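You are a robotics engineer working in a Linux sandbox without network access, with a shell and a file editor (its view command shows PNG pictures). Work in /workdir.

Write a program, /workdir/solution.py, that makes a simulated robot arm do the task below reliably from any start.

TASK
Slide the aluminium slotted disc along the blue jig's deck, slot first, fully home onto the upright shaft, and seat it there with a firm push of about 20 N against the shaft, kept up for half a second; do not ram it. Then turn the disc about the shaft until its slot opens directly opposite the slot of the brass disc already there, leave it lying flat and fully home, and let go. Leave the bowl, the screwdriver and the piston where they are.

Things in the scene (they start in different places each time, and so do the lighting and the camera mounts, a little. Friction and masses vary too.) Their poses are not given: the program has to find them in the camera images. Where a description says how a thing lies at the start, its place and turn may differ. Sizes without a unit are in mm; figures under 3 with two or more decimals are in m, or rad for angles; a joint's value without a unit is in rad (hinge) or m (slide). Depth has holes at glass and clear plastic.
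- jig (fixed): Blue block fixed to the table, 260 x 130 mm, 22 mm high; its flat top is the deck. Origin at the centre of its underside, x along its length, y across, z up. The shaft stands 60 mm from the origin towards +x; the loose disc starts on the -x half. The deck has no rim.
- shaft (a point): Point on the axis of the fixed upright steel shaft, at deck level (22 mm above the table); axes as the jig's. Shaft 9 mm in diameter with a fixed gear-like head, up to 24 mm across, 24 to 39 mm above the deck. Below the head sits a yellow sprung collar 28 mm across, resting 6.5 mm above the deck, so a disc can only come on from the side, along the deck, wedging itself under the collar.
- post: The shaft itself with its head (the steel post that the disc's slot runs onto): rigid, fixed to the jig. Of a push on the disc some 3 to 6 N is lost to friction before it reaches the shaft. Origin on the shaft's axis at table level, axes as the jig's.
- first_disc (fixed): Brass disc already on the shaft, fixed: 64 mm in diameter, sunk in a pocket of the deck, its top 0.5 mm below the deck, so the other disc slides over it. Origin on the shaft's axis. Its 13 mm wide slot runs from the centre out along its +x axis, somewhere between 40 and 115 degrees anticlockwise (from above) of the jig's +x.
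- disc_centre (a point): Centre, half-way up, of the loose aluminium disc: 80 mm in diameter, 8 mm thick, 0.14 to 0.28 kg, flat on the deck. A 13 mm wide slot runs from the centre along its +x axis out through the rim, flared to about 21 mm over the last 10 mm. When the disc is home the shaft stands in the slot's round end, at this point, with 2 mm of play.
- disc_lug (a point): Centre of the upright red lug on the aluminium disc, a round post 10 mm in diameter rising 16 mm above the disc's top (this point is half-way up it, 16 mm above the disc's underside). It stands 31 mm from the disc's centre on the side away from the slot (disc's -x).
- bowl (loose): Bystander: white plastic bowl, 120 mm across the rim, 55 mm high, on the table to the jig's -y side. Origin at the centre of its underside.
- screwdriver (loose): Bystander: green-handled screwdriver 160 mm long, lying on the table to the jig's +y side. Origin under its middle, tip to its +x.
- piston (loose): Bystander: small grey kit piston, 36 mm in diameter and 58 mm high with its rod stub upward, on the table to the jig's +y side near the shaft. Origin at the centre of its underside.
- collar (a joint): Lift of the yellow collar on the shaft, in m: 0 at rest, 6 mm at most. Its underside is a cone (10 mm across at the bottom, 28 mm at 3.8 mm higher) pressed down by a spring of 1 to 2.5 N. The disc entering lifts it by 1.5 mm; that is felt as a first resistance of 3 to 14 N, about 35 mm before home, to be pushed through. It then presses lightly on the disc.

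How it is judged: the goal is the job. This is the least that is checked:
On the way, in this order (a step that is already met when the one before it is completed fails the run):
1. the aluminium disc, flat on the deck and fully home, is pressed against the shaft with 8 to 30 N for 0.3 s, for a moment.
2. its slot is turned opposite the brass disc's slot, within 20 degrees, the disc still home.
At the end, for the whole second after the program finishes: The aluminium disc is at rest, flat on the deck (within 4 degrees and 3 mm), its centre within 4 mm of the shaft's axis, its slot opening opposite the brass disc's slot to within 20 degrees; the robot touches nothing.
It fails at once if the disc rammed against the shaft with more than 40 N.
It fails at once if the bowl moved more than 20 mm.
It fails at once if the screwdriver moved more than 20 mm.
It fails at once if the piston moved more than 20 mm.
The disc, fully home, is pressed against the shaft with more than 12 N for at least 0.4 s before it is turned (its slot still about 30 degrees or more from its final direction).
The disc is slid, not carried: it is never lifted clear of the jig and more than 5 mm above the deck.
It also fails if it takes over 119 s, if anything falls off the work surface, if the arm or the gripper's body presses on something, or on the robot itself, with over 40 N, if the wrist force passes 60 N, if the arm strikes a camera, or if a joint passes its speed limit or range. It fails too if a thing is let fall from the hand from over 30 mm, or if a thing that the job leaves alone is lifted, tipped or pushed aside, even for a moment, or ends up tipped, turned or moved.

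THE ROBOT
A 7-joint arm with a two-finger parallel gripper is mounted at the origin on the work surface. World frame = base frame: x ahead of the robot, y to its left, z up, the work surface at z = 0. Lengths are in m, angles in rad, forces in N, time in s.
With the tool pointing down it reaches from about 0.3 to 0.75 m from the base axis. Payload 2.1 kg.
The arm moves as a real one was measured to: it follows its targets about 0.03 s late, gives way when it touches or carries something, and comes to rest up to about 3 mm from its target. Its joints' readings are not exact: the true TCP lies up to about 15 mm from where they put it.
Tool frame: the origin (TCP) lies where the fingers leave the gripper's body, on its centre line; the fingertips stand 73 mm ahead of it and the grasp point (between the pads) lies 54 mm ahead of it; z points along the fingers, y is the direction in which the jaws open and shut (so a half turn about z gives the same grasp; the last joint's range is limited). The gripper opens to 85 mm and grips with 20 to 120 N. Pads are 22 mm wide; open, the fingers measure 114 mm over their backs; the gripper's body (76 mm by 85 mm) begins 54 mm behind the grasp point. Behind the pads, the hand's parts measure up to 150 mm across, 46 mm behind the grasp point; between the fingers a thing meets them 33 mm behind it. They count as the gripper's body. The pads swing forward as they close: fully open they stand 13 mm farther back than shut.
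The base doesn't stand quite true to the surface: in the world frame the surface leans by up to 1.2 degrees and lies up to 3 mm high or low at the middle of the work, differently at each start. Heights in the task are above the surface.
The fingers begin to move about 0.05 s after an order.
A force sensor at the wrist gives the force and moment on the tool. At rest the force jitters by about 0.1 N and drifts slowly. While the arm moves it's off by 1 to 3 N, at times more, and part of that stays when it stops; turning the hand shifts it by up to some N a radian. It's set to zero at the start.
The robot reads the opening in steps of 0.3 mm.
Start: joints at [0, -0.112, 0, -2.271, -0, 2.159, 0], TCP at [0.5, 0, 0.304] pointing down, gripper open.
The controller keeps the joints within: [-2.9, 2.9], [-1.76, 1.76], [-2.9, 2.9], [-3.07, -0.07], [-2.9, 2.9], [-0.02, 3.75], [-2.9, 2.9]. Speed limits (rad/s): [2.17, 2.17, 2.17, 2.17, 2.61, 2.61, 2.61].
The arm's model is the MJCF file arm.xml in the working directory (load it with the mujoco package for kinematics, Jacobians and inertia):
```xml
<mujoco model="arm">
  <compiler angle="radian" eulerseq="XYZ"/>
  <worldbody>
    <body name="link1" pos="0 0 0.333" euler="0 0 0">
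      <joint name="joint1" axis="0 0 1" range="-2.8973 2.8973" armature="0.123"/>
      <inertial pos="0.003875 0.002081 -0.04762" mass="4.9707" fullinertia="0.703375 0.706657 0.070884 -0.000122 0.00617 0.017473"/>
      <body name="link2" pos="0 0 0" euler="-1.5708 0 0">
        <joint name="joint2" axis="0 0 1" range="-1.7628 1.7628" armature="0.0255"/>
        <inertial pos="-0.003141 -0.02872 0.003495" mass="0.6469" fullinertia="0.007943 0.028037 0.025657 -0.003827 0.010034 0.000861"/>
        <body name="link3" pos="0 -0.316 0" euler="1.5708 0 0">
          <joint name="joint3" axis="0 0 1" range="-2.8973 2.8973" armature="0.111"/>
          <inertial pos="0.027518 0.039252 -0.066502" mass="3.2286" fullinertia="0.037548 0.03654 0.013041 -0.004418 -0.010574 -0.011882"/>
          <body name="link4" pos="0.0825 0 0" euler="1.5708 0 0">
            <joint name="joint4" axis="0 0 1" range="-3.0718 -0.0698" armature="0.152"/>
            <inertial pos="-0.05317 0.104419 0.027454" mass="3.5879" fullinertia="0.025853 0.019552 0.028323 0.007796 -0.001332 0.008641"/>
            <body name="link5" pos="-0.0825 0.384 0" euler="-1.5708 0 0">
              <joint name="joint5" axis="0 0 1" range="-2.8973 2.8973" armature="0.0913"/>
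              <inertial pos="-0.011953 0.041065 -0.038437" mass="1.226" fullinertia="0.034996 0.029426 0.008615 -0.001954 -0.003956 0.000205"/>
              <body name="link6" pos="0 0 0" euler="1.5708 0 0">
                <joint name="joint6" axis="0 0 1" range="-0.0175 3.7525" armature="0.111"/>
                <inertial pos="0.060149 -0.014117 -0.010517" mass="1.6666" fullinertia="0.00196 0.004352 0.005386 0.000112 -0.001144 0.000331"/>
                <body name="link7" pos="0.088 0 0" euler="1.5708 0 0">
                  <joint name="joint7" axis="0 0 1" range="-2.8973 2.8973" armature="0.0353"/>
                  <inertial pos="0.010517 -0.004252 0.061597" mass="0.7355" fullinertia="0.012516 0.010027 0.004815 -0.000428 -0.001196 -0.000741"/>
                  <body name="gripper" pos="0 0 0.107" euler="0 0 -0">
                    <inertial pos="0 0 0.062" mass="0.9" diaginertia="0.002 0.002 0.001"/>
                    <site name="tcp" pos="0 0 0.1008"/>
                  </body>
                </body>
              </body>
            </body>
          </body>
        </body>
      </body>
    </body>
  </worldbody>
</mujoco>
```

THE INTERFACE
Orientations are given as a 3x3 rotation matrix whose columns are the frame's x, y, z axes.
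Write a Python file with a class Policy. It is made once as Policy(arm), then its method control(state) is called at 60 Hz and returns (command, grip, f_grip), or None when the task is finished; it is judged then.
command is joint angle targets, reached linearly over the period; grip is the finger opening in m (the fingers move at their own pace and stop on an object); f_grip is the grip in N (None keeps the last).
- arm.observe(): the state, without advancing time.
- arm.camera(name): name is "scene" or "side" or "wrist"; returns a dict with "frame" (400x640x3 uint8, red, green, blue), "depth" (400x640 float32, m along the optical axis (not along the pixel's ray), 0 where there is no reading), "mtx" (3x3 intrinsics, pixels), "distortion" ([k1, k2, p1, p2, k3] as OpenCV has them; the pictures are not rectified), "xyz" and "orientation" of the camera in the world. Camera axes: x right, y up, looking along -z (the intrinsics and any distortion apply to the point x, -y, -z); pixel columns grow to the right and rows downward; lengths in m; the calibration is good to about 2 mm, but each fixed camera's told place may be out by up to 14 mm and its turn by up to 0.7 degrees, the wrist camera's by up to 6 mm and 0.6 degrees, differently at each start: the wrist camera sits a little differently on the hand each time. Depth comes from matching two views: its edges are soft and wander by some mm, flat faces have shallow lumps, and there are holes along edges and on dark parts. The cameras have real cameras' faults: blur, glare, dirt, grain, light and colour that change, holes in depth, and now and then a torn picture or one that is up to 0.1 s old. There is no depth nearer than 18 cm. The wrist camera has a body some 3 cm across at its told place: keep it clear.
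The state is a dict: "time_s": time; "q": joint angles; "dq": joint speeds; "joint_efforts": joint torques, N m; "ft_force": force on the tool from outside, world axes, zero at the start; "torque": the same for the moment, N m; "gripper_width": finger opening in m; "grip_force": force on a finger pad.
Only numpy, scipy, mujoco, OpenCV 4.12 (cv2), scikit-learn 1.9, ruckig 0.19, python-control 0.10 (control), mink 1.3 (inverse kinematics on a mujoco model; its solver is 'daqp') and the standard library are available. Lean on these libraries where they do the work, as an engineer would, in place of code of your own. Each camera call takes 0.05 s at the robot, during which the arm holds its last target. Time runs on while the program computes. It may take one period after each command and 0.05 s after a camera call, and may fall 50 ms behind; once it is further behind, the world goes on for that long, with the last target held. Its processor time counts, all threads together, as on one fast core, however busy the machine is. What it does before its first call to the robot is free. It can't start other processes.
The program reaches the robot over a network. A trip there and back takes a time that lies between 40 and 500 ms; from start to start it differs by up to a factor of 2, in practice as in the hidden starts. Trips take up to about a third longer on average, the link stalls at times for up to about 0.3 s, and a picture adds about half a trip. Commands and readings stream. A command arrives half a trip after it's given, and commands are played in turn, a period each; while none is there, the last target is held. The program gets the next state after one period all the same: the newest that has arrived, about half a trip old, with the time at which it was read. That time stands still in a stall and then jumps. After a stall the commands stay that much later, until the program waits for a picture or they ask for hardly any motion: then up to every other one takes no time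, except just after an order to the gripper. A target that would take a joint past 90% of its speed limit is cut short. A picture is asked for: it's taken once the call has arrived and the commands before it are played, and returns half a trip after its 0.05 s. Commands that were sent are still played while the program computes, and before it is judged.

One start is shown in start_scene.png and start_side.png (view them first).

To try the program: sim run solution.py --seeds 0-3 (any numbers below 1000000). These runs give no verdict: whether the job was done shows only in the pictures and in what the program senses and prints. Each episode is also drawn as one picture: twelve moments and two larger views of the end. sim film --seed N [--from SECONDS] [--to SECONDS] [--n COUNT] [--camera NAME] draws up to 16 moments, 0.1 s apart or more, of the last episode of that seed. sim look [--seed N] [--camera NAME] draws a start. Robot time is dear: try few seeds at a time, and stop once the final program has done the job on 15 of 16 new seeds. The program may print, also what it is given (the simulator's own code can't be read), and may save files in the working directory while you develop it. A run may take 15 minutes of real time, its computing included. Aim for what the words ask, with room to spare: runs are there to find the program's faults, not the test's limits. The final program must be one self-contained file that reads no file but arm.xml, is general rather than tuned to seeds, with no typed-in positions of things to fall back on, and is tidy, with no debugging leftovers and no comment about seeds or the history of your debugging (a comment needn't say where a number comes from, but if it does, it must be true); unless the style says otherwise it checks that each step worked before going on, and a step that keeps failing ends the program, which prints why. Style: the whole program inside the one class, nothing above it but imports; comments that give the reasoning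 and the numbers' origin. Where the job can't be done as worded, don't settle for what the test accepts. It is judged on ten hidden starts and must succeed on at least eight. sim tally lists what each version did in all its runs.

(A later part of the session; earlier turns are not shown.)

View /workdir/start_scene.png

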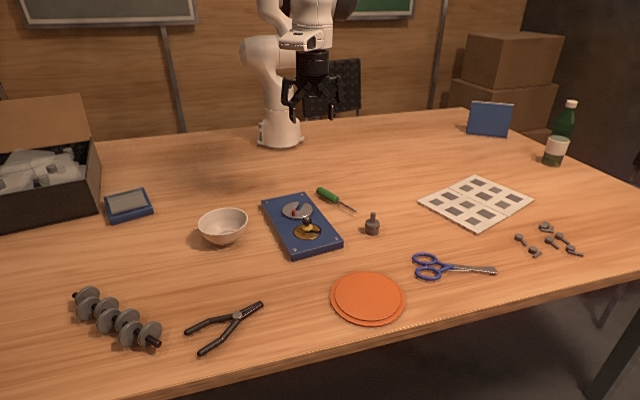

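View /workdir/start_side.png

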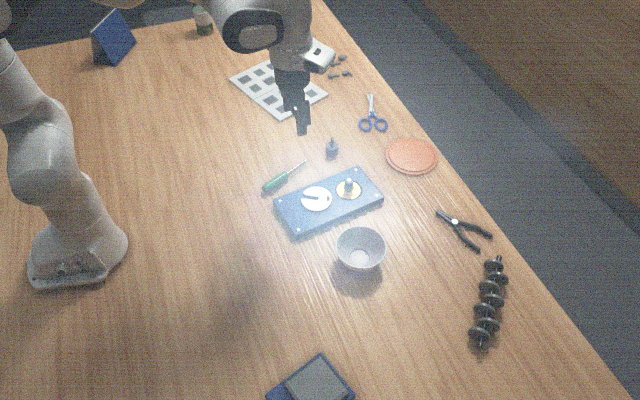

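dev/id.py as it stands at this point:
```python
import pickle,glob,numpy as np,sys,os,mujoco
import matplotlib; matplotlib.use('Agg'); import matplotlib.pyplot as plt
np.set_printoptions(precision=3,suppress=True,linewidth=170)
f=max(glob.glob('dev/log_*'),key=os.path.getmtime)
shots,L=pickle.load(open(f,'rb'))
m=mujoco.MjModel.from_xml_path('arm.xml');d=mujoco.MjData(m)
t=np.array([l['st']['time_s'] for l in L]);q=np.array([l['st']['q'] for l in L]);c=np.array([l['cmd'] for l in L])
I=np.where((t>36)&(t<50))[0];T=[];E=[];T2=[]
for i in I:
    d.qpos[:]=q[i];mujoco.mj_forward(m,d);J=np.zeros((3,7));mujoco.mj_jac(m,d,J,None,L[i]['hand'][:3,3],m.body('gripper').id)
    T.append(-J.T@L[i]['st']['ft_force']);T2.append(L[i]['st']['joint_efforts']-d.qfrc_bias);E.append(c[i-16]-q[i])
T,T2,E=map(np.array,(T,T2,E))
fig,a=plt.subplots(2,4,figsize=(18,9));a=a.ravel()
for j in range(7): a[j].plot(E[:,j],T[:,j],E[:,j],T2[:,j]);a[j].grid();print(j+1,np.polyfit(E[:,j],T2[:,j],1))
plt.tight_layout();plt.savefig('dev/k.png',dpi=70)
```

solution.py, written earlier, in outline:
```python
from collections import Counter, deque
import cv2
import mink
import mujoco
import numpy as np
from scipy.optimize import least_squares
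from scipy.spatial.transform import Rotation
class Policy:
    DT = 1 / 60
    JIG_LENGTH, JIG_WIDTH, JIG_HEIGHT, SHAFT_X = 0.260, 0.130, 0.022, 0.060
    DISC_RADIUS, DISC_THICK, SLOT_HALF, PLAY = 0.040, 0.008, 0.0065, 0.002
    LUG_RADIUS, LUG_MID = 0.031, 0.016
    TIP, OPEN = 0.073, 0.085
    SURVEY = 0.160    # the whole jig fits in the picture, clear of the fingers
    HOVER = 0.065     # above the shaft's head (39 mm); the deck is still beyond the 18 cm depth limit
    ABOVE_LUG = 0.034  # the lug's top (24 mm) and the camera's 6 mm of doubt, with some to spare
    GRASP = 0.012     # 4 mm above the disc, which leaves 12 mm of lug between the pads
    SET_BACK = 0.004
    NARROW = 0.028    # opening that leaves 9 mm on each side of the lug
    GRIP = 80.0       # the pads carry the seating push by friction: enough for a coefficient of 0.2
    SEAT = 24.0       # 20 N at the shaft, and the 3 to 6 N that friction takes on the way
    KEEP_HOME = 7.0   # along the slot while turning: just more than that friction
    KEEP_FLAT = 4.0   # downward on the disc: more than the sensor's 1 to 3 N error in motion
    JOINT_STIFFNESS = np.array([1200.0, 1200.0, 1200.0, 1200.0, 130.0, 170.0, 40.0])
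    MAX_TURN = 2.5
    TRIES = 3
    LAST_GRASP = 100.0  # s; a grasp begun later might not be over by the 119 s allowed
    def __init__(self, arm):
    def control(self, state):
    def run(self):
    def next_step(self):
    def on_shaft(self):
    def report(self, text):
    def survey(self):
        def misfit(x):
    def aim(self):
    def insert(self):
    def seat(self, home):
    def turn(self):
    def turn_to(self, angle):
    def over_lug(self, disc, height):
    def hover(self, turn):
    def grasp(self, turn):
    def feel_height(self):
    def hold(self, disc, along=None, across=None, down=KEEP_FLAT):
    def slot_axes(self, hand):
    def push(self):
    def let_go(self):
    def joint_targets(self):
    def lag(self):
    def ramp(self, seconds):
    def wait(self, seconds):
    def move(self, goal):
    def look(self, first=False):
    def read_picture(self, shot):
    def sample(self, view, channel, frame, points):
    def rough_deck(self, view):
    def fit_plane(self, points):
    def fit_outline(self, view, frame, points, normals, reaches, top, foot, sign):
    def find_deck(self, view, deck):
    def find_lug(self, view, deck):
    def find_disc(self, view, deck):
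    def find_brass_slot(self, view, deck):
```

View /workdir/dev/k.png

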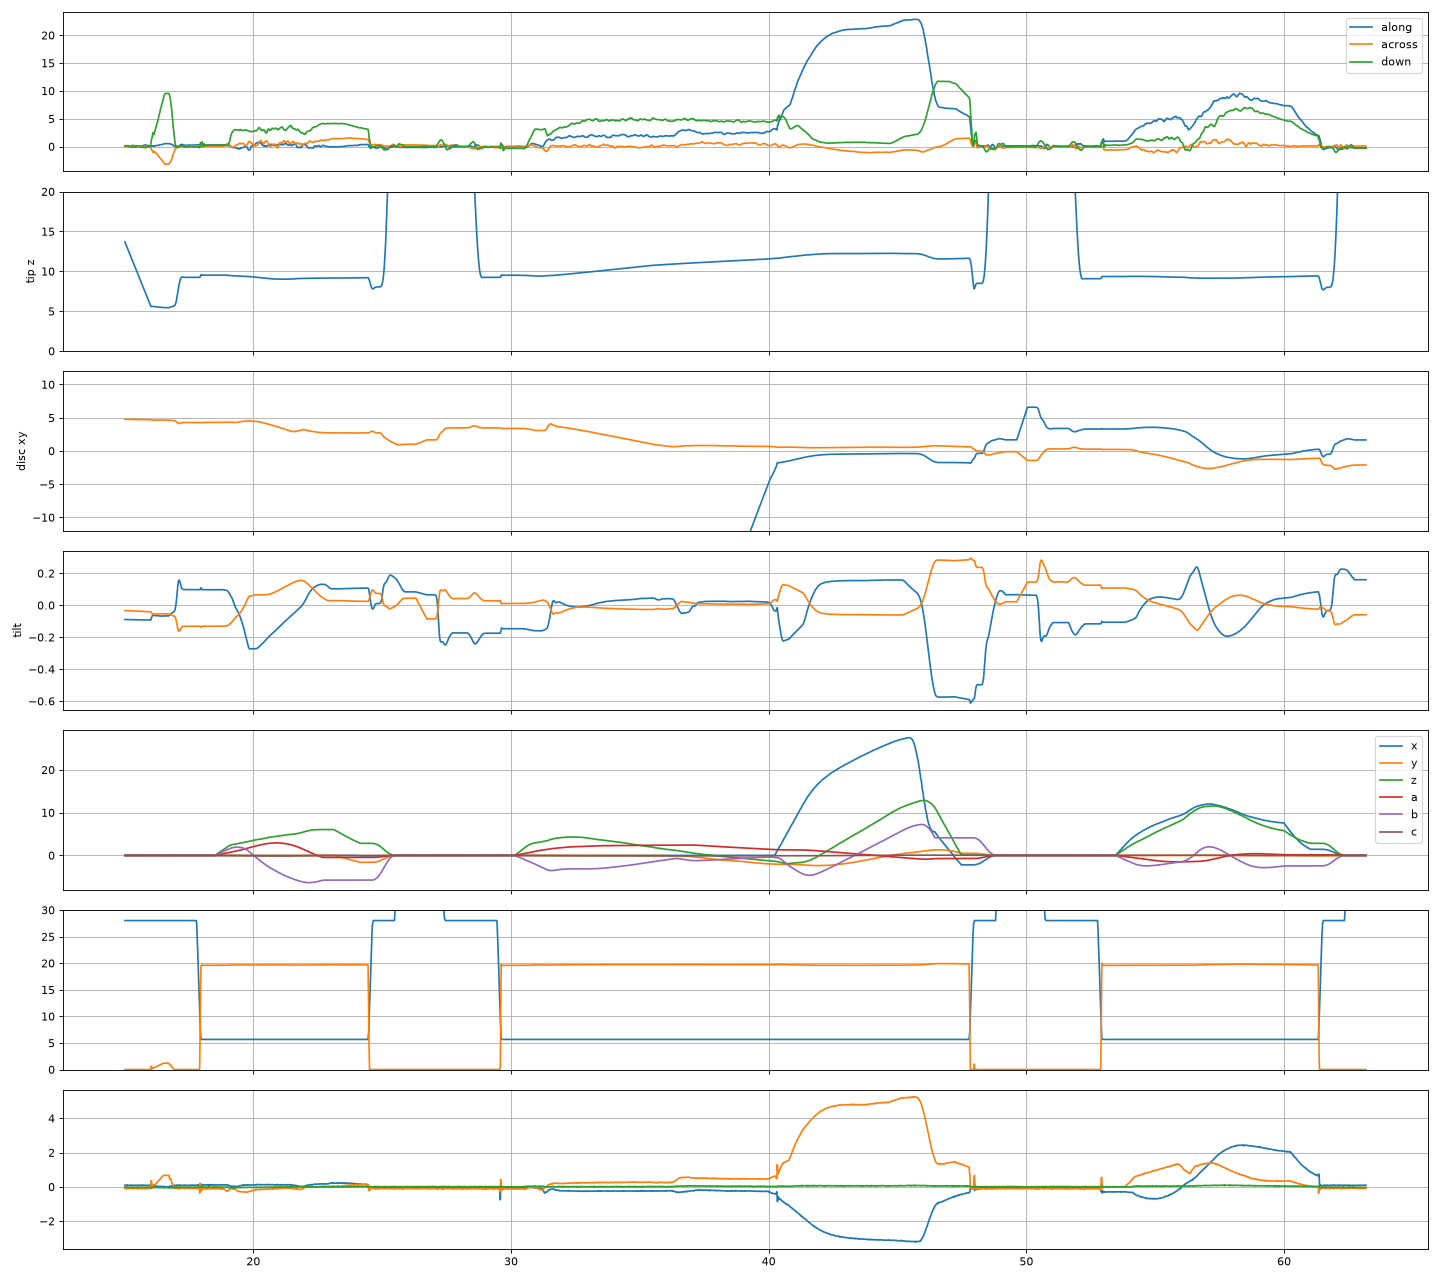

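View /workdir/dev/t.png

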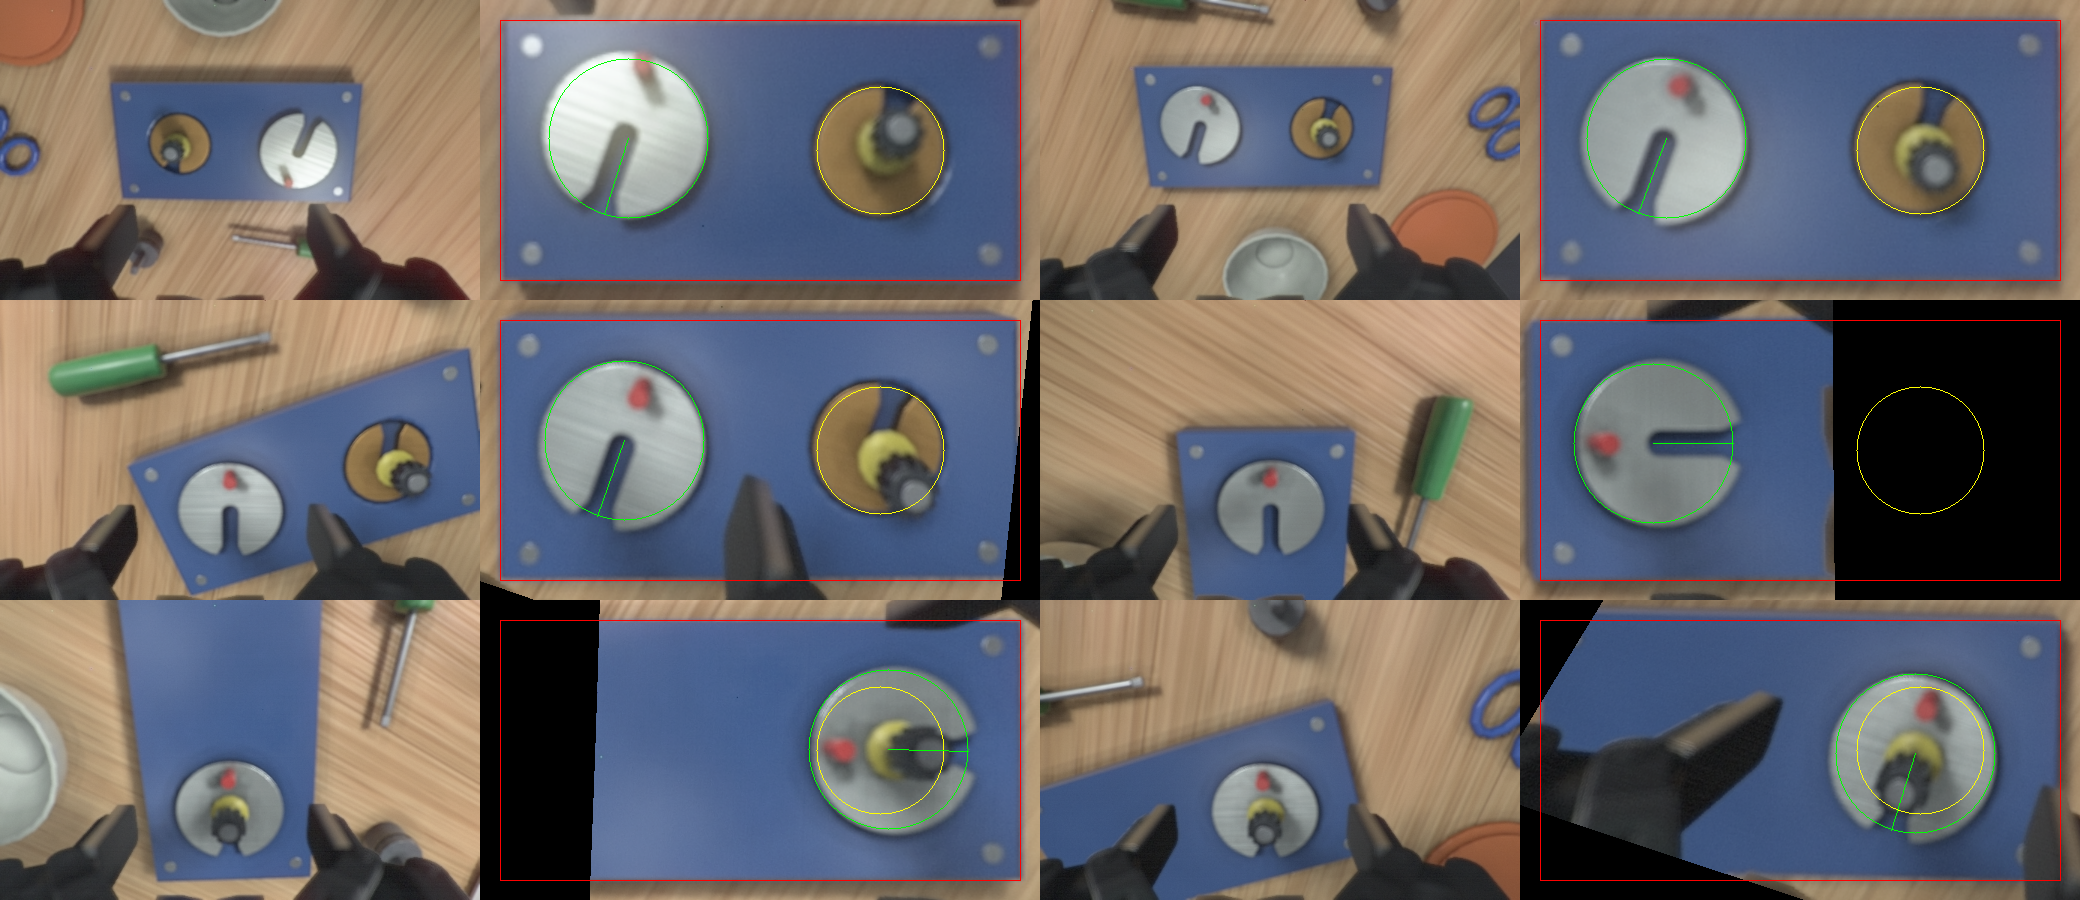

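```bash
cd /workdir && cat > dev/id.py <<'E'
import pickle,glob,numpy as np,sys,os,mujoco
np.set_printoptions(precision=2,suppress=True,linewidth=170)
m=mujoco.MjModel.from_xml_path('arm.xml');d=mujoco.MjData(m)
for f in sorted(glob.glob('dev/log_*'))[1:]:
  shots,L=pickle.load(open(f,'rb'))
  q=np.array([l['st']['q'] for l in L]);c=np.array([l['cmd'] for l in L]);dq=np.array([l['st']['dq'] for l in L])
  for site in (0,1):
    A=[];b=[]
    for i in range(900,len(L),3):
        if np.abs(c[i]-c[i-30]).max()>0.012: continue
        d.qpos[:]=q[i];mujoco.mj_forward(m,d);J=np.zeros((6,7))
        mujoco.mj_jac(m,d,J[:3],J[3:],d.site_xpos[0] if site else d.xpos[-1],m.nbody-1)
        e=c[i-16]-q[i]
        A.append(np.c_[np.diag(e),J[:3].T@J[:3]@e,J[3:].T@J[3:]@e,np.eye(7)]);b.append(L[i]['st']['joint_efforts']-d.qfrc_bias)
    A=np.vstack(A);b=np.hstack(b);x=np.linalg.lstsq(A,b,rcond=None)[0]
    print(site,x,(A@x-b).reshape(-1,7).std(0))
E
python dev/id.py
cat > dev/bolt.py <<'E'
import pickle,glob,numpy as np,cv2,sys
sys.path.insert(0,'.')
from solution import Policy
np.set_printoptions(precision=1,suppress=True,linewidth=170)
P=Policy(None)
for f in sorted(glob.glob('dev/log_*'))[1:]:
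  for c,deck,mount in pickle.load(open(f,'rb'))[0][1:]:
    if deck is None: continue
    P.mount=mount;v=P.read_picture(c);deck=P.find_deck(v,deck);o=[]
    for sx in(1,-1):
      for sy in(1,-1):
        x,y=np.meshgrid(np.arange(-.01,.01,.0002)+sx*.115-.06,np.arange(-.009,.009,.0002)+sy*.051)
        b=P.sample(v,'blue',deck,np.dstack([x,y,0*x]))
        if np.isnan(b).any(): o+=[np.nan]*3;continue
        k=b<(b.min()+np.percentile(b,80))/2;o+=[(x[k].mean()+.06)*1e3,y[k].mean()*1e3,np.sqrt(k.sum()*.04/np.pi)]
    print(np.array(o))
E
python dev/bolt.py
```

```text
0 [  84.84  169.45  124.11   49.83   61.83   35.87   19.02 1299.66   77.5    -0.36   -0.19   -0.25    0.19    0.02    0.02   -0.08] [0.14 0.13 0.11 0.18 0.04 0.06 0.03]
1 [ 121.47  200.15   95.78    6.8    34.55   25.16   27.21 1102.57   45.2    -0.41   -0.19   -0.31    0.26    0.1    -0.09   -0.06] [0.2  0.09 0.17 0.18 0.11 0.15 0.04]
0 [  95.26  151.15  112.41   69.94   65.78   47.53   19.86 1305.33   68.36   -0.01    0.02   -0.04    0.49    0.02    0.09   -0.07] [0.05 0.09 0.05 0.06 0.03 0.04 0.03]
1 [ 122.16  191.76   91.98   17.6    27.06   24.29   29.64 1131.93   42.31   -0.02    0.01   -0.06    0.49    0.03    0.02   -0.06] [0.11 0.1  0.08 0.15 0.11 0.12 0.05]
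[ 115.4   52.3    5.4    nan    nan    nan -115.1   52.3    5.4 -115.2  -51.4    5.2]
[ 114.9   52.7    5.2  114.9  -51.3    5.5    nan    nan    nan -115.4  -50.8    6.1]
[ 114.9   52.7    5.2  114.9  -51.3    5.5    nan    nan    nan -115.4  -50.8    6.1]
[ 114.6   52.6    5.3    nan    nan    nan -115.5   52.9    5.9    nan    nan    nan]
[ 114.6   52.6    5.3    nan    nan    nan -115.5   53.     5.9    nan    nan    nan]
[   nan    nan    nan    nan    nan    nan -115.9   52.5    5.2 -116.1  -51.6    5.6]
[   nan    nan    nan    nan    nan    nan -115.9   52.5    5.2 -116.2  -51.6    5.6]
[   nan    nan    nan    nan    nan    nan -116.1   52.5    5.3 -116.3  -51.7    5.6]
[   nan    nan    nan    nan    nan    nan -116.1   52.5    5.3 -116.3  -51.6    5.6]
[  nan   nan   nan 115.8 -51.3   5.4   nan   nan   nan   nan   nan   nan]
[  nan   nan   nan 115.8 -51.4   5.4   nan   nan   nan   nan   nan   nan]
[  nan   nan   nan 115.7 -51.4   5.4   nan   nan   nan   nan   nan   nan]
[  nan   nan   nan 115.8 -51.4   5.4   nan   nan   nan   nan   nan   nan]
[  nan   nan   nan 115.7 -51.4   5.4   nan   nan   nan   nan   nan   nan]
[  nan   nan   nan 115.7 -51.4   5.4   nan   nan   nan   nan   nan   nan]
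[   nan    nan    nan  115.   -52.     5.3    nan    nan    nan -114.5  -51.6    5.2]
[   nan    nan    nan  115.   -52.1    5.3    nan    nan    nan -114.5  -51.5    5.2]
[ 114.7   52.8    5.1  114.8  -51.1    5.2 -114.7   52.7    5.3 -114.6  -51.1    5. ]
[ 114.8   52.8    5.2  114.9  -51.     5.1 -114.7   52.7    5.3 -114.6  -51.2    5. ]
[ 113.6   52.9    5.1    nan    nan    nan    nan    nan    nan -115.4  -51.6    5. ]
[ 113.6   52.9    5.1    nan    nan    nan    nan    nan    nan -115.4  -51.6    5. ]
[   nan    nan    nan    nan    nan    nan -119.3   52.3    5.4 -118.3  -51.4    5.1]
[   nan    nan    nan    nan    nan    nan -119.4   52.3    5.4 -118.2  -51.4    5.1]
[  nan   nan   nan 116.1 -51.4   5.2   nan   nan   nan   nan   nan   nan]
[  nan   nan   nan 116.1 -51.5   5.2   nan   nan   nan   nan   nan   nan]
[115.1  51.5   5.1   nan   nan   nan   nan   nan   nan   nan   nan   nan]
[115.1  51.8   5.1   nan   nan   nan   nan   nan   nan   nan   nan   nan]
```

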